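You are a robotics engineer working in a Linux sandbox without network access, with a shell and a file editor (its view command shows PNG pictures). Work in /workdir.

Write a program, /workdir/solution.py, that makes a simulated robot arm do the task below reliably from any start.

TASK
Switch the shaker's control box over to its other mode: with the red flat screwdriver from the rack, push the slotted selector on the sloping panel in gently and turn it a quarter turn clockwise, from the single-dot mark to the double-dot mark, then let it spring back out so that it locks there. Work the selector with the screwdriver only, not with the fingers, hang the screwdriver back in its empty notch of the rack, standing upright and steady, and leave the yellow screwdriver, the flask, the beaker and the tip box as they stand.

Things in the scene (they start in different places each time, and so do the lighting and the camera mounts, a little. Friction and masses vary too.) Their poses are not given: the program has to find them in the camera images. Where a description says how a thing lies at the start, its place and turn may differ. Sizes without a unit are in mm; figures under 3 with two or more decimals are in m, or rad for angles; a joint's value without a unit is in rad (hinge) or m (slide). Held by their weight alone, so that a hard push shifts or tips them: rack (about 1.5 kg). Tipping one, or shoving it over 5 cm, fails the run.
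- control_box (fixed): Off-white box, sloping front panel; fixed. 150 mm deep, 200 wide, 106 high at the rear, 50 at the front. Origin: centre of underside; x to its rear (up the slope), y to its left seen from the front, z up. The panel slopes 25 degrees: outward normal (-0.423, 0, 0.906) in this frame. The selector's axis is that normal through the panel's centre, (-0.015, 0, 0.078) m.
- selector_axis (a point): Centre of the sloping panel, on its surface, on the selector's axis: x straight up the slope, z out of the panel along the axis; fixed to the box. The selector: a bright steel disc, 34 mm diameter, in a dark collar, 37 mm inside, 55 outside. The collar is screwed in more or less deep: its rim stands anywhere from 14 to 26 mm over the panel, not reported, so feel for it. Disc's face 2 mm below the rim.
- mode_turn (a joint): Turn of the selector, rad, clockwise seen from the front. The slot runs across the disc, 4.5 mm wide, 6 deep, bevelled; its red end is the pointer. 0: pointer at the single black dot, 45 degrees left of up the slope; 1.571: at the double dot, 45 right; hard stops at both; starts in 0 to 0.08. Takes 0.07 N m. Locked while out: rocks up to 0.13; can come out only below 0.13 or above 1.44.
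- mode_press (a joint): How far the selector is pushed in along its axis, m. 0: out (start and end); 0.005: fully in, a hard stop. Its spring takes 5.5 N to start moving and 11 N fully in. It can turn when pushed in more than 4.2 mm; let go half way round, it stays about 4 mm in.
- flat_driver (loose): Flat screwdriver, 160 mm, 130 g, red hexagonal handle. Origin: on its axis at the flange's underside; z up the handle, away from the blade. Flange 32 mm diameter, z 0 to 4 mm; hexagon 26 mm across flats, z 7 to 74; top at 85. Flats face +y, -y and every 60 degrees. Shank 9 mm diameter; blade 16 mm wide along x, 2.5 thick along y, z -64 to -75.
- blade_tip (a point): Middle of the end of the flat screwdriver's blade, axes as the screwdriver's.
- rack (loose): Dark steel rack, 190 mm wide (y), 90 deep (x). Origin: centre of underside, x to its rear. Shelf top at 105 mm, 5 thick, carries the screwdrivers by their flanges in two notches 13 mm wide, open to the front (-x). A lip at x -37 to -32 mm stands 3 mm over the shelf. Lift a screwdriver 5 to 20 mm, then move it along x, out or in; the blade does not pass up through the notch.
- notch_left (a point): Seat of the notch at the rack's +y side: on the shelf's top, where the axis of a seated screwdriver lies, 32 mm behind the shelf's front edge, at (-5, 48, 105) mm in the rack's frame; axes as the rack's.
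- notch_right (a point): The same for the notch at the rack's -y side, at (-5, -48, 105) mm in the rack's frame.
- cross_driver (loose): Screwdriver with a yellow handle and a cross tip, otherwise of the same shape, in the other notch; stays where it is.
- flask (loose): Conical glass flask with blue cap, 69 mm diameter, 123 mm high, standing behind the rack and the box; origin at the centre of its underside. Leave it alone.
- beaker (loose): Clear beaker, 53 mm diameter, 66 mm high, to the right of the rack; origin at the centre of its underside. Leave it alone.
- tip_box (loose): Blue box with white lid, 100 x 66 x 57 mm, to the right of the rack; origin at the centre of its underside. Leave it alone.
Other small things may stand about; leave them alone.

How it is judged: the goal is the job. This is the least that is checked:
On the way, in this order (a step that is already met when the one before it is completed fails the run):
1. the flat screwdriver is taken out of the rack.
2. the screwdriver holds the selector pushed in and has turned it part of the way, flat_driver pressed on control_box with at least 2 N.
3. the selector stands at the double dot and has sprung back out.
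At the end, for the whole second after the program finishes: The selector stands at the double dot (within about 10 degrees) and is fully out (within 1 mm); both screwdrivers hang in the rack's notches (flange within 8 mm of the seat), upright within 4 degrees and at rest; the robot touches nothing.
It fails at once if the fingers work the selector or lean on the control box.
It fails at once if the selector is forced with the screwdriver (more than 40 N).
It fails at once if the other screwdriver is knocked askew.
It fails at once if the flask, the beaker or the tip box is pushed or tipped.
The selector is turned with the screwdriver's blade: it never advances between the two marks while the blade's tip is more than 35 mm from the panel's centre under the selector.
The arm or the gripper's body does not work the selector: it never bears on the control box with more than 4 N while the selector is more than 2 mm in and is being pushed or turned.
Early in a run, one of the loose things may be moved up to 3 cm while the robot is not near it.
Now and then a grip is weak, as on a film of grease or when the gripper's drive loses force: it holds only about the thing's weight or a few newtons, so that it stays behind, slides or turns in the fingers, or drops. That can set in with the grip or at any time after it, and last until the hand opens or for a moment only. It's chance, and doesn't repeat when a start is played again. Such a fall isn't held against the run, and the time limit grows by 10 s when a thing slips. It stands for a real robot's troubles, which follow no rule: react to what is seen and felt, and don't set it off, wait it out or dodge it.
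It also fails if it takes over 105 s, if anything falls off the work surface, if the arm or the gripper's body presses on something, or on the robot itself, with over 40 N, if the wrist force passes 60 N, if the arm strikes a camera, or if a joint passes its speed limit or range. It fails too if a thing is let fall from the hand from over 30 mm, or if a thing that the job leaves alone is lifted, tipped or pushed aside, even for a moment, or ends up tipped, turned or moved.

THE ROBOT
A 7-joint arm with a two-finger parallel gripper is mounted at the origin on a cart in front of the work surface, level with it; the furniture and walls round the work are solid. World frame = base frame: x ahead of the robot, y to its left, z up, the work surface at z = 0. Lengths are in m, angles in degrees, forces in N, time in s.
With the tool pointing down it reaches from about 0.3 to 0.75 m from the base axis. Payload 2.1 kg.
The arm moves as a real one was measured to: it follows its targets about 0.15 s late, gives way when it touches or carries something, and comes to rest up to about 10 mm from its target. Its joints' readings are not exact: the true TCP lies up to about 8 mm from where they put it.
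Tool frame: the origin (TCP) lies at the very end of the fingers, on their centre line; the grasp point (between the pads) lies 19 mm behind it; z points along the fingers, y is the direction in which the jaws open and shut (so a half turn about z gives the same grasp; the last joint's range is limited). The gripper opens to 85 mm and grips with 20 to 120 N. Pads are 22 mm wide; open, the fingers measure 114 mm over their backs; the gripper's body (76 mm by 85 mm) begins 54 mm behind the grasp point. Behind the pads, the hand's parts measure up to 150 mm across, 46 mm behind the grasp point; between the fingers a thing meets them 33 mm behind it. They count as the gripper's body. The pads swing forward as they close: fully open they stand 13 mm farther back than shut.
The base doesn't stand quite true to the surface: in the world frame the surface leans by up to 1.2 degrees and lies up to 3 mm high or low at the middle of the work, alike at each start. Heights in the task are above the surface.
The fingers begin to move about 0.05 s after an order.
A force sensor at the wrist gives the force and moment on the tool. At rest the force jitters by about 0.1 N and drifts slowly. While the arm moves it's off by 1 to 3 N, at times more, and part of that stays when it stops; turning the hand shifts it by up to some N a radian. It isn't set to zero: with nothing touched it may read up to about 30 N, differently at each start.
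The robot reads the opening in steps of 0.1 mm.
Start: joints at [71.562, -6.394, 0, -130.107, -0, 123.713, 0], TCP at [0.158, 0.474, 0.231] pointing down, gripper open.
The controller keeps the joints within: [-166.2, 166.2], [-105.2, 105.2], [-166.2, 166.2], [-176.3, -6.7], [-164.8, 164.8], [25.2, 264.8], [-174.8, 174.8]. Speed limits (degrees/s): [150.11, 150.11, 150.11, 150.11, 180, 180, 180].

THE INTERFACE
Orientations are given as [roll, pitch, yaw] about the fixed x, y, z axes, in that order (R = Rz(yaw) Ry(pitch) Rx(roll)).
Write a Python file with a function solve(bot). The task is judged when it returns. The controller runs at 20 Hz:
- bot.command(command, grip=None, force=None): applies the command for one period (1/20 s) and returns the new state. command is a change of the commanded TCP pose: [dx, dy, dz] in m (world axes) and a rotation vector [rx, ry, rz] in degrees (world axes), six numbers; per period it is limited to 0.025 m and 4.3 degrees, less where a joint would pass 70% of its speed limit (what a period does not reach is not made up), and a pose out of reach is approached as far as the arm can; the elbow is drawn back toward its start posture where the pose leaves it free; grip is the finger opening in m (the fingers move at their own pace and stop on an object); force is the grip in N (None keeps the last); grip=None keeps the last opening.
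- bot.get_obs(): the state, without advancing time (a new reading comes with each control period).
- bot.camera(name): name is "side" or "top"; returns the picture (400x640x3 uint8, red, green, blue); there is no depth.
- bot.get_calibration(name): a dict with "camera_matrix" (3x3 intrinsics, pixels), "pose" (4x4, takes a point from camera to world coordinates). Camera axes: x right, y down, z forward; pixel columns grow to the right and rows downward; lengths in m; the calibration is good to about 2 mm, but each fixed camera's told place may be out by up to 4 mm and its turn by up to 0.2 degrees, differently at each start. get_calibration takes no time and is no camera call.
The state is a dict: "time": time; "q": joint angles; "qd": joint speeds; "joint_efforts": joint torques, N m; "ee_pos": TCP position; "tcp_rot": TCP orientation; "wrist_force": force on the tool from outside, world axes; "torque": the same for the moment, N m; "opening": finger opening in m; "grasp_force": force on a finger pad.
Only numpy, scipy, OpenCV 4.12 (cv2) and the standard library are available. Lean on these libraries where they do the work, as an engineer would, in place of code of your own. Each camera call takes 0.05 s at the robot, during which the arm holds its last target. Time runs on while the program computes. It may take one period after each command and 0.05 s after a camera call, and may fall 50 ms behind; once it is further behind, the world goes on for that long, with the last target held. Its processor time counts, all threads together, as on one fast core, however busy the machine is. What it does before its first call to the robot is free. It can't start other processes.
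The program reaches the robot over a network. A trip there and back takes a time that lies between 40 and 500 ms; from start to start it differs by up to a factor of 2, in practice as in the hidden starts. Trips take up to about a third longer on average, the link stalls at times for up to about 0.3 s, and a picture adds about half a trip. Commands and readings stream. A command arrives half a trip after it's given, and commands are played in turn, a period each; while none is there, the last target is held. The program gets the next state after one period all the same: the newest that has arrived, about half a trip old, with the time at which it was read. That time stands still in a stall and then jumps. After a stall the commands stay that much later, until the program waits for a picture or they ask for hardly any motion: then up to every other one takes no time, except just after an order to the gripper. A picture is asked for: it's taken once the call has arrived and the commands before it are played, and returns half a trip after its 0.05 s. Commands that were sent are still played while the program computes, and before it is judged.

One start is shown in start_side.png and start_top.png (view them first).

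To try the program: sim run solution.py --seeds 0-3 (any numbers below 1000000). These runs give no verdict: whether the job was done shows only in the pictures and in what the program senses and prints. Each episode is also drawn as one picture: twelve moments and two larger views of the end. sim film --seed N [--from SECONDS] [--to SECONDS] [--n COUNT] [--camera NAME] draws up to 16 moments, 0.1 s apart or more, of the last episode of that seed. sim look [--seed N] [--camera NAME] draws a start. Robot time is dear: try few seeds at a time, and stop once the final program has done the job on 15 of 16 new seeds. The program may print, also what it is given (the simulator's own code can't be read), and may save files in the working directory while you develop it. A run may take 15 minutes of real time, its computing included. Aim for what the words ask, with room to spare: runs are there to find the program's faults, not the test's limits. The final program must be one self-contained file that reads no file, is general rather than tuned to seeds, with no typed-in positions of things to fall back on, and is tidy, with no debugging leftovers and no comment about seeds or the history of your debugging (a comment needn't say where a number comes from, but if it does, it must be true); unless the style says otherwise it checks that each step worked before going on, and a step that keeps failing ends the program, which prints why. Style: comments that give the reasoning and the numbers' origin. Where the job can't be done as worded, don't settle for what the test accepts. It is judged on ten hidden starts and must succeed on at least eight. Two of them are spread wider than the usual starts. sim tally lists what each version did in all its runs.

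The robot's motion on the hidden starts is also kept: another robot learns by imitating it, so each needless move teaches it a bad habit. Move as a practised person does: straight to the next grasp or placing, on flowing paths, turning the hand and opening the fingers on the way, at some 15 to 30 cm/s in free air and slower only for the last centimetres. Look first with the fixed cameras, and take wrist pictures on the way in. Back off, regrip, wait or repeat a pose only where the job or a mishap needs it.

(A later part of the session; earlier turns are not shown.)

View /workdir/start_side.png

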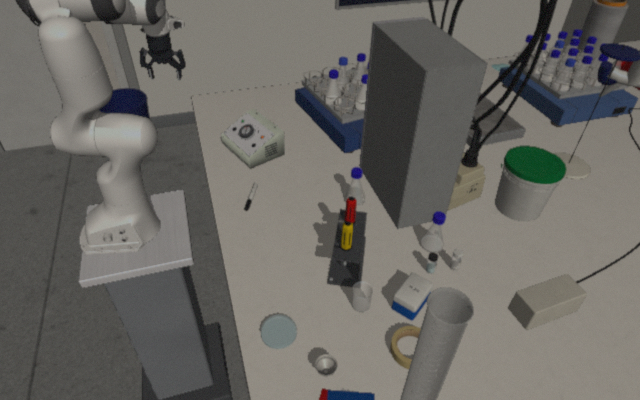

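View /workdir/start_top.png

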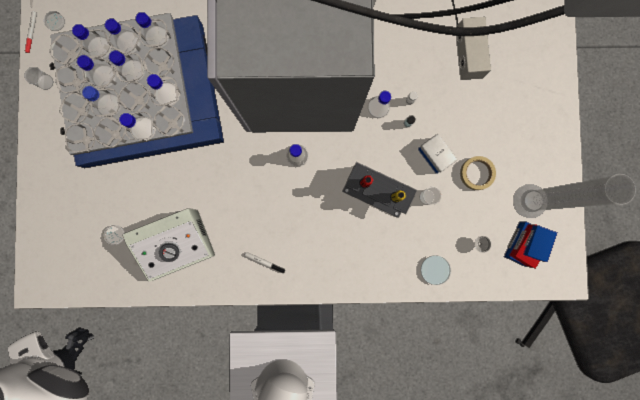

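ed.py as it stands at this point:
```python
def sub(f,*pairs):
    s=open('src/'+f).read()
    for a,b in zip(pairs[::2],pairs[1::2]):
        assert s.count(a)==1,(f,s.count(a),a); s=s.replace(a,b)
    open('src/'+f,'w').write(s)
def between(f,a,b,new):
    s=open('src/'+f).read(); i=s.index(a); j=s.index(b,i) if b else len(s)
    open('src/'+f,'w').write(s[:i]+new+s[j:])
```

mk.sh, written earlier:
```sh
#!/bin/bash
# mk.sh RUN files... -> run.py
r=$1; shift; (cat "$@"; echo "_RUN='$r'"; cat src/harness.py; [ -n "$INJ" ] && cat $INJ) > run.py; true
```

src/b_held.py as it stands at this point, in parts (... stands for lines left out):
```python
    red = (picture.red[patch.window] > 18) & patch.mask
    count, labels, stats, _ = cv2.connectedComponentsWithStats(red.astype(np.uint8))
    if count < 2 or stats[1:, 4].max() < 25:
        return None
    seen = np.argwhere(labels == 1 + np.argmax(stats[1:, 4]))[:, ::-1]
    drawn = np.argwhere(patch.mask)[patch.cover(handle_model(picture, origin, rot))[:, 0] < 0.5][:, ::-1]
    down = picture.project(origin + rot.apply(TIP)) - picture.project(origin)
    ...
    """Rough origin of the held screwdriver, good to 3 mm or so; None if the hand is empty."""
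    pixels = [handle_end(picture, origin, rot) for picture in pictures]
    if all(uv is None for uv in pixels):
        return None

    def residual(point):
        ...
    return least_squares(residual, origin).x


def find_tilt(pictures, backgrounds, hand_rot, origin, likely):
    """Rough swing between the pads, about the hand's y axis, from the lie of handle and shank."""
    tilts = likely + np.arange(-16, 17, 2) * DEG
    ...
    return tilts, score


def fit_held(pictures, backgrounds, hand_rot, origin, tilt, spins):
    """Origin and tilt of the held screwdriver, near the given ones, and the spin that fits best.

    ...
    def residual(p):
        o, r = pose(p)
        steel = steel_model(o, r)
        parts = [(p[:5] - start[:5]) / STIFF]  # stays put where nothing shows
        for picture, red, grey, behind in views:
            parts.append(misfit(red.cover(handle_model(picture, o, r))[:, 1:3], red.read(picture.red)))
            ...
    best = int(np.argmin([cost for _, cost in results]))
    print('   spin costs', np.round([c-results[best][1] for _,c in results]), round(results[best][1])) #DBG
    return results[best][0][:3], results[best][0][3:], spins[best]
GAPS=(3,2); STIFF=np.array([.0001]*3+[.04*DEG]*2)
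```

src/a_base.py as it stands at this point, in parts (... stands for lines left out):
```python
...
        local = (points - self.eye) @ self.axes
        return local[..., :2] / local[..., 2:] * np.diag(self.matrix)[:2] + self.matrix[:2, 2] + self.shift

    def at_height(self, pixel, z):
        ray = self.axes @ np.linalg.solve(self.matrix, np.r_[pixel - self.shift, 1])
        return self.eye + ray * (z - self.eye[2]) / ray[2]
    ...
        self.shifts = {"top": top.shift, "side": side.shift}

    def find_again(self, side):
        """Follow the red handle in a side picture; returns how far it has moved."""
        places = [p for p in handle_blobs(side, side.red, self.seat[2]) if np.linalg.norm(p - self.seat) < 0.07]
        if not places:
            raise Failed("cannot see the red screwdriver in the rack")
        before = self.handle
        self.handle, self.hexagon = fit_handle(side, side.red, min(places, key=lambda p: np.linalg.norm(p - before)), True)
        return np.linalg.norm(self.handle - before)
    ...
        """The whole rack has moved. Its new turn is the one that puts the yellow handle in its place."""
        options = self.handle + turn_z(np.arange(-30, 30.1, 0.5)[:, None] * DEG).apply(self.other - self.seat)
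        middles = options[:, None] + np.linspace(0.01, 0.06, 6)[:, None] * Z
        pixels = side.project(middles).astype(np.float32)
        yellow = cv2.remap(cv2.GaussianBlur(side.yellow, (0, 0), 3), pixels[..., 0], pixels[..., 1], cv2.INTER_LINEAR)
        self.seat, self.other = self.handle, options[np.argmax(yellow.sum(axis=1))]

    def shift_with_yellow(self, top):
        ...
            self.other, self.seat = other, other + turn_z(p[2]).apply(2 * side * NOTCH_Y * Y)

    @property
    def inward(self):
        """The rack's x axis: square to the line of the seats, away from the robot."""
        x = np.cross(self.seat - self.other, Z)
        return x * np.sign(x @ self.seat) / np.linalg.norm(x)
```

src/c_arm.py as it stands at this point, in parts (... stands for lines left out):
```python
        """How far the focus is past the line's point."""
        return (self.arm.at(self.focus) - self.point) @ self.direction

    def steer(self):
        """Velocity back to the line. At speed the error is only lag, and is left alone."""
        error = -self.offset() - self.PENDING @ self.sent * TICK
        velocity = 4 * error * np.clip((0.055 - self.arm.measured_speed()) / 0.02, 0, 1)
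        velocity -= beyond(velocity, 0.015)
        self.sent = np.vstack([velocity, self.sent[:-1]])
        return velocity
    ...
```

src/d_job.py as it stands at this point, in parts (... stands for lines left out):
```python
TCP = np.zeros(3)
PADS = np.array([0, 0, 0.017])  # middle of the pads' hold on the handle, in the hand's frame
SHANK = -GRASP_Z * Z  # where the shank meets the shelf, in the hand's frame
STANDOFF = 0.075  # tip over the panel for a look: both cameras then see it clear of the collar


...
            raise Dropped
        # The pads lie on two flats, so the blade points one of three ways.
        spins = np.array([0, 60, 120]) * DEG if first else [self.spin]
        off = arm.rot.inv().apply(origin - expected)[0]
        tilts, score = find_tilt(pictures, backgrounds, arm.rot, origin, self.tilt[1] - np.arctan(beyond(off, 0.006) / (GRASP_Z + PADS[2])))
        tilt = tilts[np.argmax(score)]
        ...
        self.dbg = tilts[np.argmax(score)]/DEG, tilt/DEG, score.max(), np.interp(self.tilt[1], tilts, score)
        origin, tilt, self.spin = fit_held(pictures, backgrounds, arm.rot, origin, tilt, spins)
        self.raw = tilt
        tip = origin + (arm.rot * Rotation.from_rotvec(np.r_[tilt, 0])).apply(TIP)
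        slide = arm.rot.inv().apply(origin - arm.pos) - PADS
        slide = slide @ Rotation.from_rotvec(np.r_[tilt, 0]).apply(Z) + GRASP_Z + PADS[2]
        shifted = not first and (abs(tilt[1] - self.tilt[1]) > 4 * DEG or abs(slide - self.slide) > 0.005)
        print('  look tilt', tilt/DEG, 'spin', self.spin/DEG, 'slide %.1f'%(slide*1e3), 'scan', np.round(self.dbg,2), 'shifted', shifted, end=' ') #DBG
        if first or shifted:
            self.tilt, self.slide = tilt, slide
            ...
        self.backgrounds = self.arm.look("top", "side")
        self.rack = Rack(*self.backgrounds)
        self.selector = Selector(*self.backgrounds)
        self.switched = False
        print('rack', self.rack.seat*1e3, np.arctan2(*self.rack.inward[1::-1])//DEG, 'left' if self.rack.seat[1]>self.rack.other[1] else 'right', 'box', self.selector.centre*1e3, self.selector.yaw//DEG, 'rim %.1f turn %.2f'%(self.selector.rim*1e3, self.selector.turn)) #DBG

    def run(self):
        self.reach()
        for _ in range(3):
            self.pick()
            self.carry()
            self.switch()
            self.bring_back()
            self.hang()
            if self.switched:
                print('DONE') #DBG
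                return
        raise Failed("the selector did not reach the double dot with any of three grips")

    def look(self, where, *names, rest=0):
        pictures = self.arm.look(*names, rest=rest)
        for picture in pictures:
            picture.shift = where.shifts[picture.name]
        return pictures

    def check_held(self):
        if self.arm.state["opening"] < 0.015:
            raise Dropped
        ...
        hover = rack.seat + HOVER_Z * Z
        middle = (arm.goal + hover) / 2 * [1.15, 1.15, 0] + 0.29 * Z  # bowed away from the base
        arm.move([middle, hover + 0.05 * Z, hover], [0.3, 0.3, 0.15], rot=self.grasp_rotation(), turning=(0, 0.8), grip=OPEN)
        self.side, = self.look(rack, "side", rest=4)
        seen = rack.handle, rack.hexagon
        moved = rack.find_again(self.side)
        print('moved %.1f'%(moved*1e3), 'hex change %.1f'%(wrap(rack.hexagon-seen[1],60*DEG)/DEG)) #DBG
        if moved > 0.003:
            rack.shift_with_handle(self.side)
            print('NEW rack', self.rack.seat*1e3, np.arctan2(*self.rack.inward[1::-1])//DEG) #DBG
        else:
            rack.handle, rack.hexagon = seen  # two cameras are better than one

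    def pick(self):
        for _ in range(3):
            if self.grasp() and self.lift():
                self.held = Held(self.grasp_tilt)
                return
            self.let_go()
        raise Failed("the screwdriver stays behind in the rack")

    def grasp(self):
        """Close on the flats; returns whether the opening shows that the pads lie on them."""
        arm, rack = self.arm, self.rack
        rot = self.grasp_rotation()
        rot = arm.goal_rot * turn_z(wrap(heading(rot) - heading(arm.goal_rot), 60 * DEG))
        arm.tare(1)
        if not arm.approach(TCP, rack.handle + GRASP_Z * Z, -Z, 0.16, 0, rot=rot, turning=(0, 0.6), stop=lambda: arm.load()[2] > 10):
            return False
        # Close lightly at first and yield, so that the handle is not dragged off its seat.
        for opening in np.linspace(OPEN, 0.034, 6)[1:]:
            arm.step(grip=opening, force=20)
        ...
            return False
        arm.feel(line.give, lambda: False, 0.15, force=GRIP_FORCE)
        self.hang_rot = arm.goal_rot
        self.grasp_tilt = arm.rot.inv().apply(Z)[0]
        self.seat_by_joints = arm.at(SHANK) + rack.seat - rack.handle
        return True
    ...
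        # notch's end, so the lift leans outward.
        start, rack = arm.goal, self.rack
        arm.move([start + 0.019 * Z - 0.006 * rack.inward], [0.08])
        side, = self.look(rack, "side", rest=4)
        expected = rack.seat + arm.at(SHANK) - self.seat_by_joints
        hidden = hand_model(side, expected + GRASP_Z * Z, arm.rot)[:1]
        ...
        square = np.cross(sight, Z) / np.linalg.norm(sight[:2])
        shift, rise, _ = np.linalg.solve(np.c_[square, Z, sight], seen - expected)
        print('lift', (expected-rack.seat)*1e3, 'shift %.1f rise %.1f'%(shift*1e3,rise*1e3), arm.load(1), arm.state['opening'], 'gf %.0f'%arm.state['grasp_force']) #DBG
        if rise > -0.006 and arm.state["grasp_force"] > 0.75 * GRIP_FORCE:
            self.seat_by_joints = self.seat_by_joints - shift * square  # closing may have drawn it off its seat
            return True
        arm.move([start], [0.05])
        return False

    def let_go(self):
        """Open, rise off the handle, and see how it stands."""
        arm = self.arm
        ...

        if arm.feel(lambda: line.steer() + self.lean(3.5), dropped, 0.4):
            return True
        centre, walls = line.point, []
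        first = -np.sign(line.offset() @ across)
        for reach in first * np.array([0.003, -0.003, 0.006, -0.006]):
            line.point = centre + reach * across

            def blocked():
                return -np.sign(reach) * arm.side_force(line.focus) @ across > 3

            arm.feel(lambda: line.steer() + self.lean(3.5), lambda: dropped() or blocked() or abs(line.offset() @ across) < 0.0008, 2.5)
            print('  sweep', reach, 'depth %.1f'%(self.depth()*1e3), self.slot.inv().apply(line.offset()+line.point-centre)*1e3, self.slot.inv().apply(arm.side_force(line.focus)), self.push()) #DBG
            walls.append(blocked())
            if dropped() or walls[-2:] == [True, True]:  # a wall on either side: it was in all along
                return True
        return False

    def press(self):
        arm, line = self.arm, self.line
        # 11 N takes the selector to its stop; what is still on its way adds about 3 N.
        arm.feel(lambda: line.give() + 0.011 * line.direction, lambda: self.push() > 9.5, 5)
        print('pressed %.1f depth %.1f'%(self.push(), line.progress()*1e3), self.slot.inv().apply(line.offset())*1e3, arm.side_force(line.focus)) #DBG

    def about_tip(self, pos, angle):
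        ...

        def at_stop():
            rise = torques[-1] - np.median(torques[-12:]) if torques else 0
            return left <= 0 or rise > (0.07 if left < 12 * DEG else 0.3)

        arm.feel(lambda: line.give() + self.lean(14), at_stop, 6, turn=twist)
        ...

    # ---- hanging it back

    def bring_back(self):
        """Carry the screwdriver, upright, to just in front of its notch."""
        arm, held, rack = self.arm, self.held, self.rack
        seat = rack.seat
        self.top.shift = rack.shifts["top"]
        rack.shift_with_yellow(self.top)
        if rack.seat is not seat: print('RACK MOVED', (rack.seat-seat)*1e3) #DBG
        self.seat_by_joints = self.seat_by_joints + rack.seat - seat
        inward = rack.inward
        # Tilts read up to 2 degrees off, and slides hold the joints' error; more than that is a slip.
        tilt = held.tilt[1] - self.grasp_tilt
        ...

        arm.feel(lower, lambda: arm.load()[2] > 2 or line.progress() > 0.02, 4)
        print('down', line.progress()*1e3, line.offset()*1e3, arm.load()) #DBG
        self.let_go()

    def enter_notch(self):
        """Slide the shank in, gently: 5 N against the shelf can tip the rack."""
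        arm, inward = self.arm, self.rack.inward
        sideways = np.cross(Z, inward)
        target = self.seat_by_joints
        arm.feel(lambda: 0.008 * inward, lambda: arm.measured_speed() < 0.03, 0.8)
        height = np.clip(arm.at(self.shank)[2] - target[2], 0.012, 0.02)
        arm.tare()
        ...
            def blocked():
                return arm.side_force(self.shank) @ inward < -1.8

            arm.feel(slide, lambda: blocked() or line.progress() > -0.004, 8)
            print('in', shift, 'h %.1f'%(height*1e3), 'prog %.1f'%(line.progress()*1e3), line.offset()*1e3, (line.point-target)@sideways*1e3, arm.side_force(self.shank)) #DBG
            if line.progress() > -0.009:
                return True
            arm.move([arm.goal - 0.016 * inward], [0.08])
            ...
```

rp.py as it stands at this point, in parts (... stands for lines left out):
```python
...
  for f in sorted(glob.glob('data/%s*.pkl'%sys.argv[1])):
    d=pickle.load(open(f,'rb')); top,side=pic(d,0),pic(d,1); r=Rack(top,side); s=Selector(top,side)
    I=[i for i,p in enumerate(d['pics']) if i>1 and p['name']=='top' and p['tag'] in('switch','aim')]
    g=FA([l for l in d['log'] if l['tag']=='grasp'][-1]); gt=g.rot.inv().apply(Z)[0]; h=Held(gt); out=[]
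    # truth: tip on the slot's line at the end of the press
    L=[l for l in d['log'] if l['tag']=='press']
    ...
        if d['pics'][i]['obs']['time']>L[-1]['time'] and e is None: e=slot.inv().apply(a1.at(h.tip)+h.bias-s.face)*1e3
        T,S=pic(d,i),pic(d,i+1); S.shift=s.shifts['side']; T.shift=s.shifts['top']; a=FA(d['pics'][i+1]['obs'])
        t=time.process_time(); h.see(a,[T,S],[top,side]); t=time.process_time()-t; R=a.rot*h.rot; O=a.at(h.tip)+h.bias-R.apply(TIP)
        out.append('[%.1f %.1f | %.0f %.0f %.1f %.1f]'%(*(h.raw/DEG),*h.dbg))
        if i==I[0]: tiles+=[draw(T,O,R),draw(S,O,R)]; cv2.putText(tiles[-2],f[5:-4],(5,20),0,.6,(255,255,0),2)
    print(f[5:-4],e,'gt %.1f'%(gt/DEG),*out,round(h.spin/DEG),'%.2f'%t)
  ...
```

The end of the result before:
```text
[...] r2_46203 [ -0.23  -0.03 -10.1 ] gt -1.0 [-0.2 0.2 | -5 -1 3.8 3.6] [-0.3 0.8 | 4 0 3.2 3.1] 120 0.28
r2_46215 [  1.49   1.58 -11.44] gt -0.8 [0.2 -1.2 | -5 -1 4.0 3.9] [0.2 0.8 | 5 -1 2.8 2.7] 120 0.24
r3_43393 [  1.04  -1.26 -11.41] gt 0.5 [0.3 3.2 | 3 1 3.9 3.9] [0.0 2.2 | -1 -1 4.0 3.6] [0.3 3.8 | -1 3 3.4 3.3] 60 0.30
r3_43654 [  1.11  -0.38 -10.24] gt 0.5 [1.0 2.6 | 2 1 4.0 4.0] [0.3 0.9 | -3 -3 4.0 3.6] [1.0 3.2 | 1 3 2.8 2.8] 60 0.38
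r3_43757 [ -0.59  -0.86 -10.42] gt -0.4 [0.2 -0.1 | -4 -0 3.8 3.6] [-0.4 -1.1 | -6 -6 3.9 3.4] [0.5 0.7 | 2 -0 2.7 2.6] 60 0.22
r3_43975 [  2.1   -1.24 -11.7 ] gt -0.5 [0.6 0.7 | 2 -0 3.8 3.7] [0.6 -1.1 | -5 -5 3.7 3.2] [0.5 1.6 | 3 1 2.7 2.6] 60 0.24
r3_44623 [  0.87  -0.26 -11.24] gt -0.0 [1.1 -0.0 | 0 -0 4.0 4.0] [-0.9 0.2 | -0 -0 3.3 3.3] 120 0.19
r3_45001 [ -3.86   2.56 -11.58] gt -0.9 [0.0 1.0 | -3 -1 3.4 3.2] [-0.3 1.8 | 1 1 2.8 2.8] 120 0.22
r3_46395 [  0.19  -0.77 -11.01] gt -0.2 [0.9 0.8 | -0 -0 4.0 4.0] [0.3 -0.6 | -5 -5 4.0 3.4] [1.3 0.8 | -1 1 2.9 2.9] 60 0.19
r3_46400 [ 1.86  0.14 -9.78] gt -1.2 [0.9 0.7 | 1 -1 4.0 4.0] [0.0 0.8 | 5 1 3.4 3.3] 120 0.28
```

```bash
cd /workdir; python3 - <<'E'
from ed import *
between('b_held.py','def find_tilt','def fit_held','''def line_score(picture, background, origin, axes):
    """How well a screwdriver along each of the axes shows: 1 for its handle and 1 for its shank."""
    # The shank is a thin dark line that was not there before; the arm's shadow is broad.
    thin = cv2.morphologyEx(picture.grey / background.grey, cv2.MORPH_BLACKHAT, np.ones((7, 7), np.uint8))
    score = 0
    for image, heights in (thin / 0.3, np.linspace(-0.07, -0.03, 9)), (picture.red / 30, np.linspace(0.01, 0.07, 9)):
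        score += np.minimum(picture.sample(image, origin + axes[:, None] * heights[:, None]), 1).mean(axis=1)
    return score


def find_tilt(pictures, backgrounds, hand_rot, origin, before, moved):
    """Rough swing of the screwdriver between the pads, which is about the hand's y axis.

    moved, how far its origin has gone along the hand's x axis, tells where to search.
    """
    likely = before - np.arctan(beyond(moved, 0.006) / (GRASP_Z + PADS[2]))
    tilts = np.r_[before, likely + np.arange(-20, 21, 2) * DEG]
    axes = hand_rot.apply(np.c_[np.sin(tilts), 0 * tilts, np.cos(tilts)])
    score = sum(line_score(picture, background, origin, axes) for picture, background in zip(pictures, backgrounds))
    return before if score[0] > score.max() - 0.7 else tilts[score > score.max() - 0.15].mean()


def find_fallen(top, background):
    """Origin and axis of the red screwdriver lying on the surface."""
    new = cv2.morphologyEx(np.uint8((top.red > 22) & (background.red < 22)), cv2.MORPH_CLOSE, np.ones((3, 3), np.uint8))
    count, labels, stats, _ = cv2.connectedComponentsWithStats(new)
    if count < 2 or stats[1:, 4].max() < 100:
        raise Failed("the screwdriver has fallen out of sight")
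    pixels = np.argwhere(labels == 1 + np.argmax(stats[1:, 4]))[:, ::-1]
    points = np.array([top.at_height(pixel, 0.015) for pixel in pixels])  # it rests on its 32 mm flange
    middle = points.mean(axis=0)
    axis = np.linalg.svd(points - middle, full_matrices=False)[2][0]
    if np.ptp(points @ axis) < 0.068:  # the red is 78 mm long
        raise Failed("the screwdriver has fallen where it cannot be picked up")
    axis = max(axis, -axis, key=lambda a: line_score(top, background, middle - 0.043 * a, a[None])[0])
    return middle - 0.043 * axis, axis


''')
sub('b_held.py','GAPS[0]','3','GAPS[1]','2','GAPS=(3,2); STIFF=np.array([.0001]*3+[.04*DEG]*2)\n','',
'parts = [(p[:5] - start[:5]) / STIFF]','parts = [(p[:5] - start[:5]) / np.repeat([0.0001, 0.04 * DEG], [3, 2])]')
sub('a_base.py','''    def at_height(''','''    def sample(self, image, points):
        """An image's values at a 2-d array of points."""
        pixels = self.project(points).astype(np.float32)
        return cv2.remap(image, pixels[..., 0], pixels[..., 1], cv2.INTER_LINEAR)

    def at_height(''','''        pixels = side.project(middles).astype(np.float32)
        yellow = cv2.remap(cv2.GaussianBlur(side.yellow, (0, 0), 3), pixels[..., 0], pixels[..., 1], cv2.INTER_LINEAR)
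''','''        yellow = side.sample(cv2.GaussianBlur(side.yellow, (0, 0), 3), middles)
''')
sub('c_arm.py','def steer(self):','def steer(self, top_speed=0.015):','beyond(velocity, 0.015)','beyond(velocity, top_speed)')
between('d_job.py','        off = arm.rot.inv()','        tip = origin +','''        tilt = find_tilt(pictures, backgrounds, arm.rot, origin, self.tilt[1], (origin - expected) @ arm.rot.apply(X))
        self.dbg = tilt #DBG
        origin, tilt, self.spin = fit_held(pictures, backgrounds, arm.rot, origin, tilt, spins)
''')
sub('d_job.py',"np.round(self.dbg,2)","round(self.dbg/DEG,1)",'self.grasp_tilt = arm.rot.inv().apply(Z)[0]','self.grasp_tilt = arm.rot.inv().apply(UP)[0]',
'STANDOFF = 0.075','UP = np.array([0, 0.021, 1])  # the surface\'s normal: screwdrivers taken from the rack lean 1.2 degrees to +y\nSTANDOFF = 0.075',
'rise > -0.006','rise > -0.009','''(0.07 if left < 12 * DEG else 0.3)''','''(0.08 if left < 7 * DEG else 0.3)''',
'lambda: blocked() or line.progress() > -0.004, 8)','lambda: blocked() or line.progress() > -0.006, 8)','if line.progress() > -0.009:','if line.progress() > -0.01:',
'target = self.seat_by_joints\n','target = self.seat_by_joints - 0.0015 * inward\n')
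between('d_job.py','    def run(self):','    def look(','''    def run(self):
        self.reach()
        for _ in range(4):
            try:
                self.pick()
                if not self.switched:
                    self.carry()
                    self.switch()
                    self.bring_back()
                self.hang()
                self.let_go(rise=self.switched)
            except Dropped:
                print("The screwdriver slipped out of the hand.")
                self.recover()
            if self.switched and self.rack.seated:
                print('DONE') #DBG
                return
        raise Failed("the screwdriver does not sit in its notch" if self.switched else "the selector does not reach the double dot")

''')
sub('a_base.py','''    @property
    def inward(self):''','''    @property
    def seated(self):
        """The shank cannot go past its seat or far to a side, so stopping short is the likely miss."""
        off = self.handle - self.seat
        return off @ self.inward > -0.006 and np.linalg.norm(off) < 0.009

    @property
    def inward(self):''')
between('d_job.py','    def pick(self):','    def grasp(self)','''    def pick(self):
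        for attempt in range(4):
            if self.grasp() and self.lift():
                self.held = Held(self.grasp_tilt)
                self.shank = SHANK
                return
            self.let_go(rise=attempt == 1)
        raise Failed("the screwdriver stays behind in the rack")

''')
sub('d_job.py','''stop=lambda: arm.load()[2] > 10):
''','''stop=lambda: arm.load()[2] > 10):
            arm.move([arm.goal + 0.06 * Z], [0.2])
''')
between('d_job.py','    def let_go','    def arc(','''    def open_hand(self):
        for opening in np.linspace(0.03, OPEN, 7):  # not in one jerk, which could rock the handle
            self.arm.step(grip=opening, force=20)

    def let_go(self, rise):
        """Open, perhaps rise off the handle, and see how it stands."""
        arm = self.arm
        self.open_hand()
        if rise:
            arm.move([np.r_[arm.goal[:2], self.rack.seat[2] + HOVER_Z + 0.005]], [0.2])
        side, = self.look(self.rack, "side", rest=3)
        if self.rack.find_again(side) is None:
            raise Dropped
        print('let go', (self.rack.handle-self.rack.seat)*1e3) #DBG

''')
sub('a_base.py','''            raise Failed("cannot see the red screwdriver in the rack")
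''','''            return None
''','returns how far it has moved."""','returns how far it has moved, or None if it is gone."""')
sub('d_job.py','''        self.side, = self.look(rack, "side", rest=4)
''','''        side, = self.look(rack, "side", rest=4)
''','''        moved = rack.find_again(self.side)
''','''        moved = rack.find_again(side)
        if moved is None:
            raise Failed("cannot see the red screwdriver in the rack")
''','shift_with_handle(self.side)','shift_with_handle(side)','if moved > 0.003:','if moved > 0.004:')
between('d_job.py','        centre, walls = line','    def press(','''        centre, walls = line.point, []

        def sweep():
            # Stiff joints do not let the blade fall: where the push fades, stop and follow it down.
            return line.steer(0.007 if self.push() > 1.5 else 0) + self.lean(4)

        for reach in np.copysign(1, -line.offset() @ across) * np.array([0.0035, -0.0035, 0.007, -0.007]):
            line.point = centre + reach * across

            def blocked():
                return -np.sign(reach) * arm.side_force(line.focus) @ across > 3.5

            arm.feel(sweep, lambda: dropped() or blocked() or abs(line.offset() @ across) < 0.001, 4)
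            print('  sweep', reach, 'depth %.1f'%(self.depth()*1e3), self.slot.inv().apply(line.offset()+line.point-centre)*1e3, self.slot.inv().apply(arm.side_force(line.focus)), self.push()) #DBG
            walls.append(blocked())
            if dropped() or walls[-2:] == [True, True]:  # a wall on either side: it was in all along
                return True
        return False

''')
sub('d_job.py','''        seat = rack.seat
        self.top.shift = rack.shifts["top"]
        rack.shift_with_yellow(self.top)
        if rack.seat is not seat: print('RACK MOVED', (rack.seat-seat)*1e3) #DBG
        self.seat_by_joints = self.seat_by_joints + rack.seat - seat
''','''        self.follow_rack(self.top)
''','''    def bring_back(self):''','''    def follow_rack(self, top):
        seat = self.rack.seat
        top.shift = self.rack.shifts["top"]
        self.rack.shift_with_yellow(top)
        if self.rack.seat is not seat: print('RACK MOVED', (self.rack.seat-seat)*1e3) #DBG
        self.seat_by_joints = self.seat_by_joints + self.rack.seat - seat

    def bring_back(self):''',''' #DBG
        self.let_go()
''',''' #DBG
''')
between('d_job.py','\n\nPLAY =','def solve','''
    # ---- after a drop

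    def recover(self):
        """Get the screwdriver to stand in its notch again, with the open hand above it."""
        arm, rack = self.arm, self.rack
        for _ in range(2):
            self.open_hand()
            # From where it started, the arm hides nothing from the cameras.
            arm.move([arm.goal * [1, 1, 0] + 0.36 * Z, [0.36, 0.25, 0.36], self.start + 0.05 * Z], [0.2, 0.3, 0.3], rot=self.start_rot, turning=(0.3, 1))
            top, side = self.look(rack, "top", "side", rest=4)
            self.follow_rack(top)
            try:
                if not any(np.linalg.norm(p - rack.seat) < 0.02 for p in handle_blobs(top, top.red)):
                    self.fetch(*find_fallen(top, self.backgrounds[0]))
                    self.stand_up()
                break
            except Dropped:
                continue
        else:
            raise Failed("the fallen screwdriver cannot be held")
        hover = rack.seat + HOVER_Z * Z
        arm.move([arm.goal * [1, 1, 0] + 0.3 * Z, hover + 0.06 * Z, hover], [0.2, 0.3, 0.15], rot=self.hang_rot, turning=(0.2, 0.9))
        side, = self.look(rack, "side", rest=4)
        if rack.find_again(side) is None:
            raise Failed("the screwdriver did not stay in the rack")
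        print('recovered', (self.rack.handle-self.rack.seat)*1e3) #DBG

    def fetch(self, origin, axis):
        """Pick the screwdriver up from the surface.

        Lying and hanging are a quarter turn apart. The hand shares that out: it leans 30 degrees
        towards the handle's end here, and 60 at the rack.
        """
        arm = self.arm
        print('fallen at', origin*1e3, axis) #DBG
        grasp = origin + 0.045 * axis
        yaw = np.arctan2(-axis[1], -axis[0])  # the hand's camera over the blade, where there is room,
        rot = Rotation.from_euler("ZY", [yaw, -30 * DEG])
        if abs(wrap(yaw - np.arctan2(grasp[1], grasp[0]), 2 * np.pi)) > 145 * DEG:  # unless the last joint ends
            rot = rot * turn_z(np.pi)
        above = grasp + 0.05 * Z
        arm.move([above + 0.25 * Z, above + 0.1 * Z, above], [0.3, 0.25, 0.1], rot=rot, turning=(0, 0.6), grip=0.055)
        line = Line(arm, 0.008 * Z, grasp, -Z)
        arm.feel(lambda: 0 * Z, lambda: arm.measured_speed() < 0.02, 1)
        arm.tare()
        arm.feel(lambda: line.steer() - 0.025 * Z, lambda: arm.load()[2] > 3 or line.progress() > 0.02, 5)
        print('table', line.progress()*1e3, line.offset()*1e3, arm.load(), arm.state['q']) #DBG
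        if line.progress() < -0.015:
            raise Failed("something is in the way of the fallen screwdriver")
        # The finger ends are on the surface; they swing 4 mm forward as they close.
        floor = arm.pos[2]
        arm.feel(lambda: 0.03 * Z, lambda: arm.pos[2] > floor + 0.0005, 1)
        arm.feel(lambda: 0 * Z, lambda: arm.states[-4]["grasp_force"] > 30, 1.2, grip=0, force=GRIP_FORCE)
        print('fetched', arm.state['opening'], (arm.pos[2]-floor)*1e3, arm.load()) #DBG
        self.check_held()
        origin = np.r_[origin[:2], floor + 0.006]
        self.shank = arm.rot.inv().apply(origin - arm.pos) * [1, 0, 1]
        self.held_axis = arm.rot.inv().apply(axis) * [1, 0, 1]

    def stand_up(self):
        """Hang the fetched screwdriver up, the hand leaning away from the yellow one."""
        arm, rack = self.arm, self.rack
        away = turn_z(100 * DEG if rack.seat[1] > rack.other[1] else -115 * DEG).apply(X)
        rot = Rotation.align_vectors([Z, away], [self.held_axis, Z], weights=[np.inf, 1])[0]
        end = self.seat_by_joints + 0.02 * Z - 0.06 * rack.inward - rot.apply(self.shank)
        front = end - 0.015 * rack.inward
        points = [arm.goal + 0.1 * Z, np.r_[arm.goal[:2], 0.36], np.r_[front[:2], 0.36], front + 0.1 * Z, front, end]
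        arm.move(points, [0.15, 0.25, 0.25, 0.2, 0.1, 0.04], rot=rot, turning=(0.2, 0.6), stop=self.check_held)
        # The joints' error is another in this posture, so the top camera shows the way to the notch.
        top, = self.look(rack, "top", rest=6)
        expected = rack.seat + arm.at(self.shank) - self.seat_by_joints
        places = [p for p in handle_blobs(top, top.red, expected[2]) if np.linalg.norm(p - expected) < 0.03]
        if places:
            self.seat_by_joints = self.seat_by_joints + expected - fit_handle(top, top.red, places[0])[0]
        print('stand up', [(fit_handle(top, top.red, p)[0]-expected)*1e3 for p in places], arm.state['q'], (arm.rot*rot.inv()).magnitude()/DEG) #DBG
        self.hang()
        self.open_hand()
        arm.move([arm.goal + arm.goal_rot.apply(0.06 * Z)], [0.15])


PLAY = 11.5 * DEG


''')
sub('d_job.py','''        self.switched = False
''','''        self.start, self.start_rot = self.arm.pos, self.arm.rot
        self.switched = False
''')
s=open('rp.py').read().replace("*(h.raw/DEG),*h.dbg","*(h.tilt/DEG),0,0,0,0").replace("apply(Z)[0]","apply(UP)[0]"); open('rp.py','w').write(s)
E
./mk.sh r4 src/a_base.py src/b_held.py src/c_arm.py src/d_job.py; sim run run.py --seeds 12-23 | grep -v "drawn\|spin costs" | cut -c1-190
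```

```text
seed 12: ran (30.08 s, 0.53 s of it while the program computed)
  peaks (forces smoothed over 0.04 s; joint_speed as a share of its limit): {'wrist_N': 17.71, 'joint_speed': 0.39}
  printed:
    rack [ 395.09 -139.04  106.26] -20.0 left box [456.37 156.51  74.83] -5.0 rim 16.9 turn 0.01
    moved 0.5 hex change -0.9
    closed 0.025802000000000002 [-0.06  0.26 -0.74  0.05 -0.02  0.01] [ 0.05 -0.32  1.45]
    lift [ 4.23 -1.27 13.18] shift -4.1 rise -5.0 [-0.06  0.41 -1.06  0.22 -0.02  0.01] 0.024871 gf 78
      look tilt [0.31 2.85] spin 59.99999999999999 slide 4.3 scan 1.4 shifted False innov [-7.23  3.72  4.66] tip [ -10.26    0.79 -116.62] bias [-4.   -4.17  2.14]
    swing -58.8 q7 -79
      look tilt [0.02 1.41] spin 59.99999999999999 slide 3.6 scan 2.8 shifted False innov [ 2.79 -4.52 -1.04] tip [ -12.77   -0.69 -116.38] bias [-6.56 -0.1  -0.3 ]
    touch depth 5.4 [ 0.02 -0.73 -0.  ] push 2.3
    pressed 9.6 depth 10.1 [ 0.53 -1.31 -0.  ] [-3.02 -0.48 -1.45]
    turned left -0.1 depth 10.7 push 12.1 [-0.01 -0.03 -0.03 -0.02 -0.03 -0.04 -0.04 -0.08 -0.1  -0.12 -0.11 -0.12 -0.14 -0.14 -0.13 -0.1 ]
    followed 5.4
      look tilt [0.35 3.26] spin 59.99999999999999 slide 2.9 scan 2.8 shifted False innov [-1.06 -0.81 -0.47] tip [ -12.84   -1.07 -116.42] bias [-6.53 -0.97 -0.59]
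    turn now 1.566 sprang True
    in 0.0 h 15.1 prog -4.6 [-0.11 -0.32 -0.07] 0.0 [-0.15  0.11  0.  ]
    down -0.1835072263798171 [ 2.81 -1.45  0.  ] [-1.68  0.62  3.08  0.18  0.55  0.  ]
    let go [ 1.06 -2.88 -0.  ]
    DONE
    WEAK from 27.3 to 27.5 min 0.0 median 0.0
    qmin [ -13.  -52.  -42. -165.  -23.  110. -126.] qmax [  72.   -6.   29. -130.   10.  161.    0.]
    key 44320
seed 13: ran (33.31 s, 0.44 s of it while the program computed)
  peaks (forces smoothed over 0.04 s; joint_speed as a share of its limit): {'wrist_N': 18.15, 'joint_speed': 0.49}
  printed:
    rack [ 493.15 -102.78  107.4 ] -7.0 left box [532.13 133.75  76.22] -12.0 rim 24.1 turn 0.01
    moved 1.0 hex change 2.2
    closed 0.025935 [-0.15  0.11  1.24 -0.12  0.01 -0.  ] [ 1.92 -2.23  1.33]
    lift [ 3.77 -0.42 15.23] shift -3.5 rise -0.9 [ 0.18 -1.51 -0.58 -0.63  0.01 -0.01] 0.025004000000000002 gf 78
      look tilt [0.18 0.74] spin 0.0 slide 2.7 scan -0.4 shifted False innov [-0.79  2.61  2.71] tip [  -2.13    0.47 -117.29] bias [-3.09 -0.43  0.89]
    swing 60.8 q7 -61
      look tilt [-0.33  0.25] spin 0.0 slide 2.5 scan 0.7 shifted False innov [ 0.76 -2.16 -0.13] tip [  -0.04    0.32 -117.31] bias [-3.12 -2.75  1.03]
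    touch depth 5.9 [ 0.24 -0.22 -0.  ] push 2.4
    pressed 9.6 depth 10.5 [ 1.08 -0.59 -0.  ] [-2.67  0.   -1.17]
    turned left -0.0 depth 11.2 push 14.6 [-0.   -0.01  0.    0.   -0.   -0.01  0.03  0.   -0.01 -0.01 -0.01  0.01  0.05  0.09  0.14]
    followed 5.3
      look tilt [-1.5   0.57] spin 0.0 slide 0.2 scan 0.7 shifted False innov [-5.07 -2.68 -2.32] tip [  -1.33   -1.13 -116.67] bias [-3.99 -0.51 -2.2 ]
    turn now 1.559 sprang True
    in 0.0 h 16.0 prog -5.6 [-0.05 -0.44 -0.05] 0.0 [-0.27  0.09 -0.  ]
    down -0.3421955833231016 [ 7.25 -0.94  0.  ] [-2.08  0.96  8.66  0.23  0.51 -0.  ]
    let go [3.31 1.82 0.  ]
    DONE
    qmin [  -6.  -32.  -32. -154.  -28.  116.  -67.] qmax [  72.    3.   22. -129.    0.  157.  110.]
    key 46148
seed 14: ran (33.04 s, 0.39 s of it while the program computed)
  peaks (forces smoothed over 0.04 s; joint_speed as a share of its limit): {'wrist_N': 20.9, 'joint_speed': 0.45}
  printed:
    rack [564.57 -74.76 103.99] 1.0 left box [491.29 141.62  73.65] 16.0 rim 15.4 turn 0.03
    moved 0.4 hex change 1.6
    closed 0.026068 [-0.7  -1.18  3.93 -0.3   0.27  0.  ] [ 2.22 -2.27  1.45]
    lift [ 4.29 -0.12 15.65] shift -4.1 rise -1.4 [ 0.86 -1.91 -0.22 -0.66 -0.08 -0.01] 0.025137000000000003 gf 78
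      look tilt [-0.37  1.06] spin 59.99999999999999 slide 4.0 scan 0.0 shifted False innov [4.91 4.37 3.9 ] tip [  -0.07   -0.8  -116.97] bias [-5.63 -0.31  0.75]
    swing 120.9 q7 -106
      look tilt [-0.23  0.49] spin 59.99999999999999 slide 5.4 scan 1.1 shifted False innov [-4.1   1.    1.45] tip [  -2.37   -1.21 -116.81] bias [-7.66  1.07  1.08]
    touch depth 6.0 [-0.04 -0.16  0.  ] push 2.6
    pressed 9.8 depth 10.5 [ 0.14 -0.33  0.  ] [-2.52 -0.61 -1.11]
    turned left -0.2 depth 11.3 push 20.2 [-0.   -0.    0.    0.01  0.03  0.04  0.1   0.12  0.13  0.15  0.17  0.18  0.2   0.22  0.23]
    followed 5.1
      look tilt [-1.94  0.97] spin 59.99999999999999 slide 4.6 scan 1.1 shifted False innov [-1.2  -2.64 -0.15] tip [  -2.36   -1.82 -116.83] bias [-8.98  2.2   0.55]
    turn now 1.562 sprang True
    in 0.0 h 16.0 prog -0.9 [ 0.02 -0.75 -0.67] 0.0 [-0.37  0.07 -0.01]
    down 0.04424865653379628 [-1.37  0.75  0.  ] [-1.3   0.44  6.79  0.05  0.48 -0.01]
    let go [-3.42  1.52 -0.  ]
    DONE
    qmin [  -3.  -39.  -30. -165.   -6.  118. -106.] qmax [  72.   13.   21. -116.   26.  166.   99.]
    key 43778
seed 15: ran (32.42 s, 0.36 s of it while the program computed)
  peaks (forces smoothed over 0.04 s; joint_speed as a share of its limit): {'wrist_N': 17.84, 'joint_speed': 0.47}
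  printed:
    rack [ 455.43 -179.1   106.7 ] -12.0 left box [489.37 106.01  75.18] -14.0 rim 23.9 turn 0.06
    moved 0.3 hex change 0.8
    closed 0.025802000000000002 [-0.34  0.21  0.27 -0.04 -0.    0.01] [ 2.02 -2.14 -0.28]
    lift [ 2.66 -0.68 14.55] shift -3.7 rise -0.1 [-0.15 -0.58 -0.26 -0.26  0.06  0.  ] 0.025004000000000002 gf 78
      look tilt [ 1.7  -0.45] spin 0.0 slide 1.2 scan -0.3 shifted False innov [-1.07  3.62  1.28] tip [   0.52    4.08 -117.6 ] bias [-3.61 -0.63 -0.43]
    swing 63.8 q7 -65
      look tilt [1.35 0.44] spin 0.0 slide 0.4 scan -0.4 shifted False innov [-3.57  0.3  -0.75] tip [  -1.4     3.12 -117.69] bias [-5.05 -0.   -1.61]
    touch depth 7.7 [ 0.34  1.09 -0.  ] push 4.3
    pressed 9.5 depth 12.2 [ 0.62  1.06 -0.  ] [-3.25  0.82 -1.48]
    turned left -0.1 depth 12.8 push 14.0 [-0.01 -0.    0.01  0.01  0.01  0.07  0.07  0.06  0.05  0.05  0.05  0.04  0.03  0.03  0.03]
    followed 5.3
      look tilt [-1.17 -0.44] spin 0.0 slide -0.4 scan -0.4 shifted False innov [-1.98 -3.96 -1.32] tip [  -1.17    1.86 -117.17] bias [-6.91  0.59 -4.15]
    turn now 1.549 sprang True
    in 0.0 h 16.0 prog -4.8 [-0.12 -0.57  0.07] 0.0 [-0.23 -0.14  0.  ]
    down -3.84001917337537 [ 4.15 -1.24  0.  ] [-1.74  0.43  6.54  0.14  0.33  0.  ]
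    let go [ 1.86  1.33 -0.  ]
    DONE
    WEAK from 9.1 to 29.7 min 0.0 median 13.7
    qmin [ -14.  -42.  -36. -161.  -19.  114.  -75.] qmax [  72.    1.   29. -130.    1.  159.   97.]
    key 44016
seed 16: ran (28.32 s, 0.51 s of it while the program computed)
  peaks (forces smoothed over 0.04 s; joint_speed as a share of its limit): {'wrist_N': 19.32, 'joint_speed': 0.44}
  printed:
    rack [ 523.75 -152.87  107.49] -6.0 left box [487.02  52.9   76.38] -7.0 rim 26.4 turn 0.06
    moved 0.6 hex change -0.1
    closed 0.025802000000000002 [-0.02 -0.07  1.13 -0.05  0.03 -0.  ] [ 1.94 -0.85  0.68]
    lift [ 3.65  1.78 15.8 ] shift -1.3 rise -3.2 [-0.11 -0.33 -1.15 -0.21  0.08 -0.01] 0.025004000000000002 gf 78
      look tilt [0.27 0.29] spin 119.99999999999999 slide 3.0 scan 0.9 shifted False innov [-3.01  4.47  3.03] tip [  -2.18    0.73 -117.21] bias [-4.61 -2.13  0.55]
    swing 4.7 q7 -87
    touch depth 7.6 [-0.37  0.81 -0.  ] push 3.3
    pressed 9.8 depth 12.5 [-0.28  0.88  0.  ] [-3.07  0.18 -1.34]
    turned left -0.2 depth 13.1 push 12.5 [ 0.   -0.   -0.    0.03  0.03  0.09  0.11  0.12  0.13  0.14  0.13  0.13  0.12  0.1   0.1 ]
    followed 4.6
      look tilt [-0.17  1.58] spin 119.99999999999999 slide 2.5 scan 0.3 shifted False innov [-1.97 -2.77 -0.48] tip [  -1.97   -0.45 -117.04] bias [-6.11 -3.5  -0.65]
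    turn now 1.572 sprang True
    in 0.0 h 15.9 prog -4.3 [-0.06 -0.63 -0.48] 0.0 [-0.22  0.01 -0.  ]
    down -0.31555999643077814 [-0.36  0.06  0.  ] [ 0.04 -0.37  2.56 -0.04 -0.07  0.  ]
    let go [-3.57 -2.03 -0.  ]
    DONE
    WEAK from 25.6 to 25.7 min 0.0 median 0.0
    qmin [ -12.  -43.  -39. -166.  -11.  116. -107.] qmax [  72.    9.   27. -120.   12.  163.    6.]
    key 43648
seed 17: ran (29.02 s, 0.45 s of it while the program computed)
  peaks (forces smoothed over 0.04 s; joint_speed as a share of its limit): {'wrist_N': 16.85, 'joint_speed': 0.41}
  printed:
    rack [ 478.42 -156.48  104.67] 11.0 left box [542.54  30.3   74.12] 4.0 rim 23.0 turn 0.07
    moved 2.3 hex change -0.4
    closed 0.025802000000000002 [-0.39  0.26  2.25 -0.    0.06  0.  ] [ 1.85 -1.82  1.08]
    lift [ 3.58 -1.06 14.76] shift -4.1 rise -4.9 [ 0.04  0.3  -1.27 -0.01  0.06  0.01] 0.025004000000000002 gf 78
      look tilt [-0.33 -0.45] spin 119.99999999999999 slide 5.1 scan 0.7 shifted False innov [-1.04  7.11  4.95] tip [   0.55   -0.65 -116.6 ] bias [-7.18 -3.01  0.77]
    swing 4.7 q7 -111
    touch depth 5.5 [0.45 0.71 0.  ] push 2.3
    pressed 9.7 depth 10.3 [0.93 0.39 0.  ] [-2.26 -0.23 -1.  ]
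    turned left -0.2 depth 11.0 push 13.4 [0.01 0.   0.01 0.03 0.06 0.14 0.17 0.22 0.24 0.27 0.31 0.32 0.33 0.33 0.32]
    followed 5.1
      look tilt [-0.5   1.66] spin 119.99999999999999 slide 4.1 scan -0.5 shifted False innov [-6.87  2.34 -0.81] tip [  -3.79   -1.61 -116.45] bias [-9.65 -0.09 -1.08]
    turn now 1.608 sprang True
    in 0.0 h 15.6 prog -5.2 [ 0.18 -0.85 -0.23] 0.0 [-0.26  0.03  0.  ]
    down -0.47451640985478327 [0.81 0.77 0.  ] [-1.23  0.59  5.27  0.24  0.24 -0.  ]
    let go [-1.89 -2.05  0.  ]
    DONE
    WEAK from 5.8 to 26.3 min 0.0 median 0.0
    qmin [ -14.  -33.  -41. -160.  -14.  115. -112.] qmax [  72.    3.   12. -128.   12.  166.    0.]
    key 45957
seed 18: ran (18.31 s, 0.26 s of it while the program computed)
  peaks (forces smoothed over 0.04 s; joint_speed as a share of its limit): {'wrist_N': 5.96, 'joint_speed': 0.31}
  printed:
    rack [442.77 -72.04 107.86] -12.0 left box [421.46 266.17  76.59] -12.0 rim 22.1 turn 0.06
    moved 10.3 hex change -2.8
    NEW rack [445.78 -62.16 107.86] -12.0
    closed 0.025536000000000003 [ 0.64  0.2  -0.55  0.01 -0.07  0.01] [ 0.27 -0.95 -0.02]
    lift [ 3.23 -0.04 14.06] shift -1.8 rise -11.5 [ 0.37  0.24 -0.71  0.03  0.09 -0.01] 0.024073 gf 78
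    let go [-5.22  0.24  0.  ]
    closed 0.025403000000000002 [ 0.33 -0.23 -0.02 -0.02 -0.06  0.01] [ 3.33 -0.69  0.48]
    lift [-1.68  0.54 15.93] shift 8.2 rise -21.9 [ 0.28 -0.   -0.24  0.05  0.03 -0.  ] 0.0 gf 0
    let go [ 1.01 -0.69  0.  ]
    closed 0.017024 [ 0.13 -0.32  1.1   0.04  0.06  0.  ] [-7.42  0.53 -1.35]
    let go [ 0.9 -1.9  0. ]
    closed 0.019551000000000002 [-1.56 -0.1   1.7  -0.1   0.36 -0.02] [-1.79 -0.27  2.77]
    let go [4.11 1.06 0.  ]
    Stopped: the screwdriver stays behind in the rack
    WEAK from 5.7 to 16.4 min 0.0 median 0.5
    qmin [  -5.  -30.  -36. -145.  -15.  114. -132.] qmax [  72.   -6.    0. -130.    0.  136.    0.]
    key 43154
seed 19: ran (31.18 s, 0.49 s of it while the program computed)
  peaks (forces smoothed over 0.04 s; joint_speed as a share of its limit): {'wrist_N': 17.74, 'joint_speed': 0.43}
  printed:
    rack [ 370.39 -217.6   105.16] -1.0 left box [514.92 129.72  74.81] -26.0 rim 20.5 turn 0.04
    moved 1.6 hex change 2.8
    closed 0.025802000000000002 [-0.37 -0.5  -0.27 -0.1   0.02  0.01] [ 0.39 -2.11  1.82]
    lift [ 2.25 -4.03 13.37] shift -5.9 rise 0.4 [-0.04  0.21 -0.4   0.12  0.   -0.  ] 0.025004000000000002 gf 79
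      look tilt [0.48 1.62] spin 119.99999999999999 slide 3.9 scan 0.1 shifted False innov [-2.73  2.99  4.04] tip [  -5.16    1.19 -116.89] bias [-4.   -0.39  1.74]
    swing 2.5 q7 -46
    touch depth 6.2 [-0.08  0.04  0.  ] push 2.0
    pressed 9.7 depth 10.8 [1.34 0.03 0.  ] [-2.5  -0.31 -0.93]
    turned left -0.3 depth 11.5 push 9.7 [-0.01 -0.01 -0.02  0.01  0.02  0.02  0.11  0.14  0.17  0.18  0.2   0.2   0.19  0.16  0.12]
    followed 5.3
      look tilt [-0.1   2.67] spin 119.99999999999999 slide 1.8 scan 1.6 shifted False innov [-7.71  3.81 -1.82] tip [ -10.55    0.43 -116.81] bias [-3.81  4.36 -0.77]
    turn now 1.552 sprang True
    in 0.0 h 15.4 prog -5.2 [-0.   -0.22  0.12] 0.0 [-0.18  0.04  0.  ]
    down 0.46476281137522446 [ 5.24 -1.81  0.  ] [-0.87 -0.06  3.49  0.11  0.25 -0.01]
    let go [ 1.42 -1.01  0.  ]
    DONE
    qmin [ -24.  -46.  -38. -158.  -34.  109.  -79.] qmax [  72.   -6.   32. -130.    1.  149.   71.]
    key 44160
seed 20: ran (31.47 s, 0.43 s of it while the program computed)
  peaks (forces smoothed over 0.04 s; joint_speed as a share of its limit): {'wrist_N': 21.61, 'joint_speed': 0.33}
  printed:
    rack [ 502.68 -346.14  109.39] 25.0 right box [407.47 141.15  75.41] 8.0 rim 24.4 turn 0.02
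    moved 0.6 hex change 3.8
    closed 0.025802000000000002 [-0.39 -0.26  1.61 -0.11  0.15 -0.01] [ 1.48 -0.67  0.43]
    lift [ 1.97 -3.74 16.57] shift -0.5 rise 0.9 [-0.3   0.83 -0.51  0.34  0.21  0.  ] 0.025004000000000002 gf 78
      look tilt [-0.17  0.17] spin 119.99999999999999 slide 6.9 scan 0.8 shifted False innov [-1.9   5.72  4.99] tip [  -1.33   -0.29 -114.84] bias [-5.7  -3.3   1.35]
    swing 2.0 q7 -107
    touch depth 6.2 [ 0.74  0.19 -0.  ] push 2.6
    pressed 9.6 depth 10.7 [ 1.68 -0.24 -0.  ] [-2.42 -0.84 -1.11]
    turned left -0.2 depth 11.6 push 14.6 [-0.    0.01  0.02  0.04  0.05  0.12  0.16  0.18  0.2   0.22  0.24  0.26  0.29  0.29  0.29]
    followed 5.3
      look tilt [ 0.27 -0.95] spin 119.99999999999999 slide 6.1 scan 0.2 shifted False innov [ 5.07 -2.22 -0.99] tip [   2.1     0.32 -115.07] bias [-3.34 -5.62  1.69]
    turn now 1.531 sprang True
    in 0.0 h 20.0 prog -4.7 [ 0.51 -1.07 -0.29] 0.0 [-0.35  0.13 -0.  ]
    down 0.13559725784176302 [4.68 5.54 0.  ] [ 0.59 -0.44  2.94 -0.27 -0.07 -0.  ]
    let go [ 0.05  1.26 -0.  ]
    DONE
    qmin [ -34.  -71.  -40. -174.  -15.  111. -115.] qmax [  72.   19.   48. -106.   54.  157.    0.]
    key 46757
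seed 21: ran (31.11 s, 0.42 s of it while the program computed)
  peaks (forces smoothed over 0.04 s; joint_speed as a share of its limit): {'wrist_N': 21.28, 'joint_speed': 0.42}
  printed:
    rack [ 507.22 -207.41  103.95] -1.0 right box [458.3  286.21  71.87] 7.0 rim 17.2 turn 0.03
    moved 0.2 hex change -0.6
    closed 0.025802000000000002 [-1.09 -0.33  3.44 -0.04  0.34  0.01] [ 1.75 -0.9   1.26]
    lift [ 3.25  0.11 16.18] shift -1.4 rise -3.0 [ 0.41 -0.21 -1.07 -0.03  0.02 -0.01] 0.025004000000000002 gf 78
      look tilt [0.37 0.61] spin 119.99999999999999 slide 7.5 scan 1.2 shifted False innov [-2.85  2.01  5.04] tip [  -2.81    0.89 -114.17] bias [-2.59 -2.25  2.79]
    swing 1.8 q7 -74
    touch depth 5.0 [-0.18  0.02  0.  ] push 2.5
    pressed 9.6 depth 9.6 [ 0.16 -0.26 -0.  ] [-2.73 -0.76 -1.27]
    turned left -0.1 depth 10.3 push 11.9 [-0.01 -0.03 -0.02 -0.01 -0.01  0.05  0.06  0.05  0.04  0.04  0.06  0.07  0.09  0.11  0.15]
    followed 5.2
      look tilt [-0.26  2.03] spin 119.99999999999999 slide 5.7 scan 0.6 shifted False innov [-8.01  1.85 -1.48] tip [  -7.5    -0.47 -114.06] bias [-5.57  0.39  0.21]
    turn now 1.566 sprang True
    in 0.0 h 16.0 prog -4.4 [-0.01 -1.13 -0.43] 0.0 [-0.27  0.09 -0.  ]
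    down -0.20964602065312588 [0.53 0.65 0.  ] [-1.5   0.57  6.99  0.18  0.28  0.01]
    let go [-2.42  0.84 -0.  ]
    DONE
    WEAK from 28.4 to 28.5 min 0.0 median 0.0
    qmin [ -15.  -48.  -43. -156.  -27.  113. -113.] qmax [  72.   10.   31. -120.   10.  161.   47.]
    key 46018
seed 22: ran (34.43 s, 0.47 s of it while the program computed)
  peaks (forces smoothed over 0.04 s; joint_speed as a share of its limit): {'wrist_N': 20.03, 'joint_speed': 0.44}
  printed:
    rack [ 495.34 -208.83  108.58] 21.0 left box [560.1  170.45  76.58] 31.0 rim 19.8 turn 0.04
    moved 2.7 hex change 0.3
    closed 0.025802000000000002 [-1.08  0.22  4.16  0.04  0.19 -0.01] [ 1.29 -1.    3.77]
    lift [ 4.83 -1.83 13.47] shift -3.9 rise -3.8 [ 0.07 -0.11 -1.45 -0.06  0.04 -0.02] 0.025004000000000002 gf 78
      look tilt [-0.33  1.94] spin 59.99999999999999 slide 3.9 scan 0.6 shifted False innov [0.71 4.6  3.83] tip [  -4.22   -0.7  -116.93] bias [-3.95 -3.42  0.83]
    swing 122.7 q7 -138
      look tilt [0.21 2.57] spin 59.99999999999999 slide 2.2 scan 1.9 shifted False innov [-3.7   2.37 -1.38] tip [  -6.68   -0.59 -117.02] bias [-5.35 -1.36 -0.24]
    touch depth 5.9 [-0.01 -0.3  -0.  ] push 4.4
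    pressed 9.8 depth 10.6 [ 0.33 -0.8  -0.  ] [-1.82  0.08 -0.62]
    turned left -0.3 depth 11.3 push 14.7 [-0.01 -0.01 -0.01 -0.02 -0.04 -0.   -0.09 -0.14 -0.18 -0.24 -0.3  -0.34 -0.36 -0.38 -0.4 ]
    followed 5.4
      look tilt [-1.01  2.83] spin 59.99999999999999 slide -4.3 scan 1.9 shifted True innov [-5.9   0.98 -6.  ] tip [ -12.34   -2.06 -121.13] bias [-4.01 -0.56 -2.37]
    turn now 1.545 sprang True
    in 0.0 h 15.3 prog -4.4 [ 0.41 -1.01 -0.19] 0.0 [-0.24  0.03 -0.  ]
    down 3.741579614652213 [-1.1   0.21  0.  ] [-0.55 -0.16  2.9   0.03  0.19  0.01]
    let go [-3.61 -3.31  0.  ]
    DONE
    WEAK from 5.9 to 31.9 min 0.0 median 20.4
    qmin [ -18.  -31.  -39. -151.  -14.  115. -138.] qmax [  72.    8.   12. -121.   25.  161.   77.]
    key 46485
seed 23: ran (29.97 s, 0.4 s of it while the program computed)
  peaks (forces smoothed over 0.04 s; joint_speed as a share of its limit): {'wrist_N': 16.71, 'joint_speed': 0.48}
  printed:
    rack [ 596.01 -111.17  107.39] 7.0 left box [516.2  238.05  76.01] -27.0 rim 17.6 turn 0.08
    moved 0.1 hex change 1.6
    closed 0.025935 [-0.6  -0.74  2.67 -0.3   0.17 -0.01] [ 1.92 -1.69  0.55]
    lift [ 2.91 -0.04 16.08] shift -2.2 rise -1.1 [ 0.54 -1.31 -0.78 -0.4  -0.05 -0.02] 0.025004000000000002 gf 78
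      look tilt [0.54 0.33] spin 119.99999999999999 slide 5.9 scan 0.1 shifted False innov [-6.42  1.27  5.05] tip [  -3.92    1.28 -115.78] bias [-3.13 -2.24  3.29]
    swing 4.7 q7 -24
    touch depth 5.7 [ 0.18 -0.17  0.  ] push 4.1
    pressed 9.6 depth 10.7 [ 0.55 -0.42  0.  ] [-2.53 -1.27 -0.68]
    turned left -0.2 depth 11.3 push 14.5 [-0.    0.01  0.02  0.03  0.07  0.11  0.2   0.26  0.32  0.36  0.41  0.45  0.48  0.51  0.52]
    followed 5.4
      look tilt [-0.67  0.99] spin 119.99999999999999 slide 5.1 scan 0.3 shifted False innov [ 1.6  -5.72 -0.79] tip [  -0.7     0.16 -115.54] bias [-5.38 -6.06  2.21]
    turn now 1.599 sprang True
    in 0.0 h 15.5 prog -4.8 [ 0.   -0.   -0.53] -0.42284300215721543 [-0.34 -0.12 -0.01]
    down -0.3952441251619532 [-0.89  0.73  0.  ] [-0.75  0.89  3.    0.07  0.26 -0.02]
    let go [-3.21  0.78 -0.  ]
    DONE
    WEAK from 27.3 to 27.4 min 0.0 median 0.0
    qmin [  -6.  -20.  -31. -140.  -36.  118.  -60.] qmax [  72.   18.   27. -107.    5.  140.   85.]
    key 44475
12 run
```

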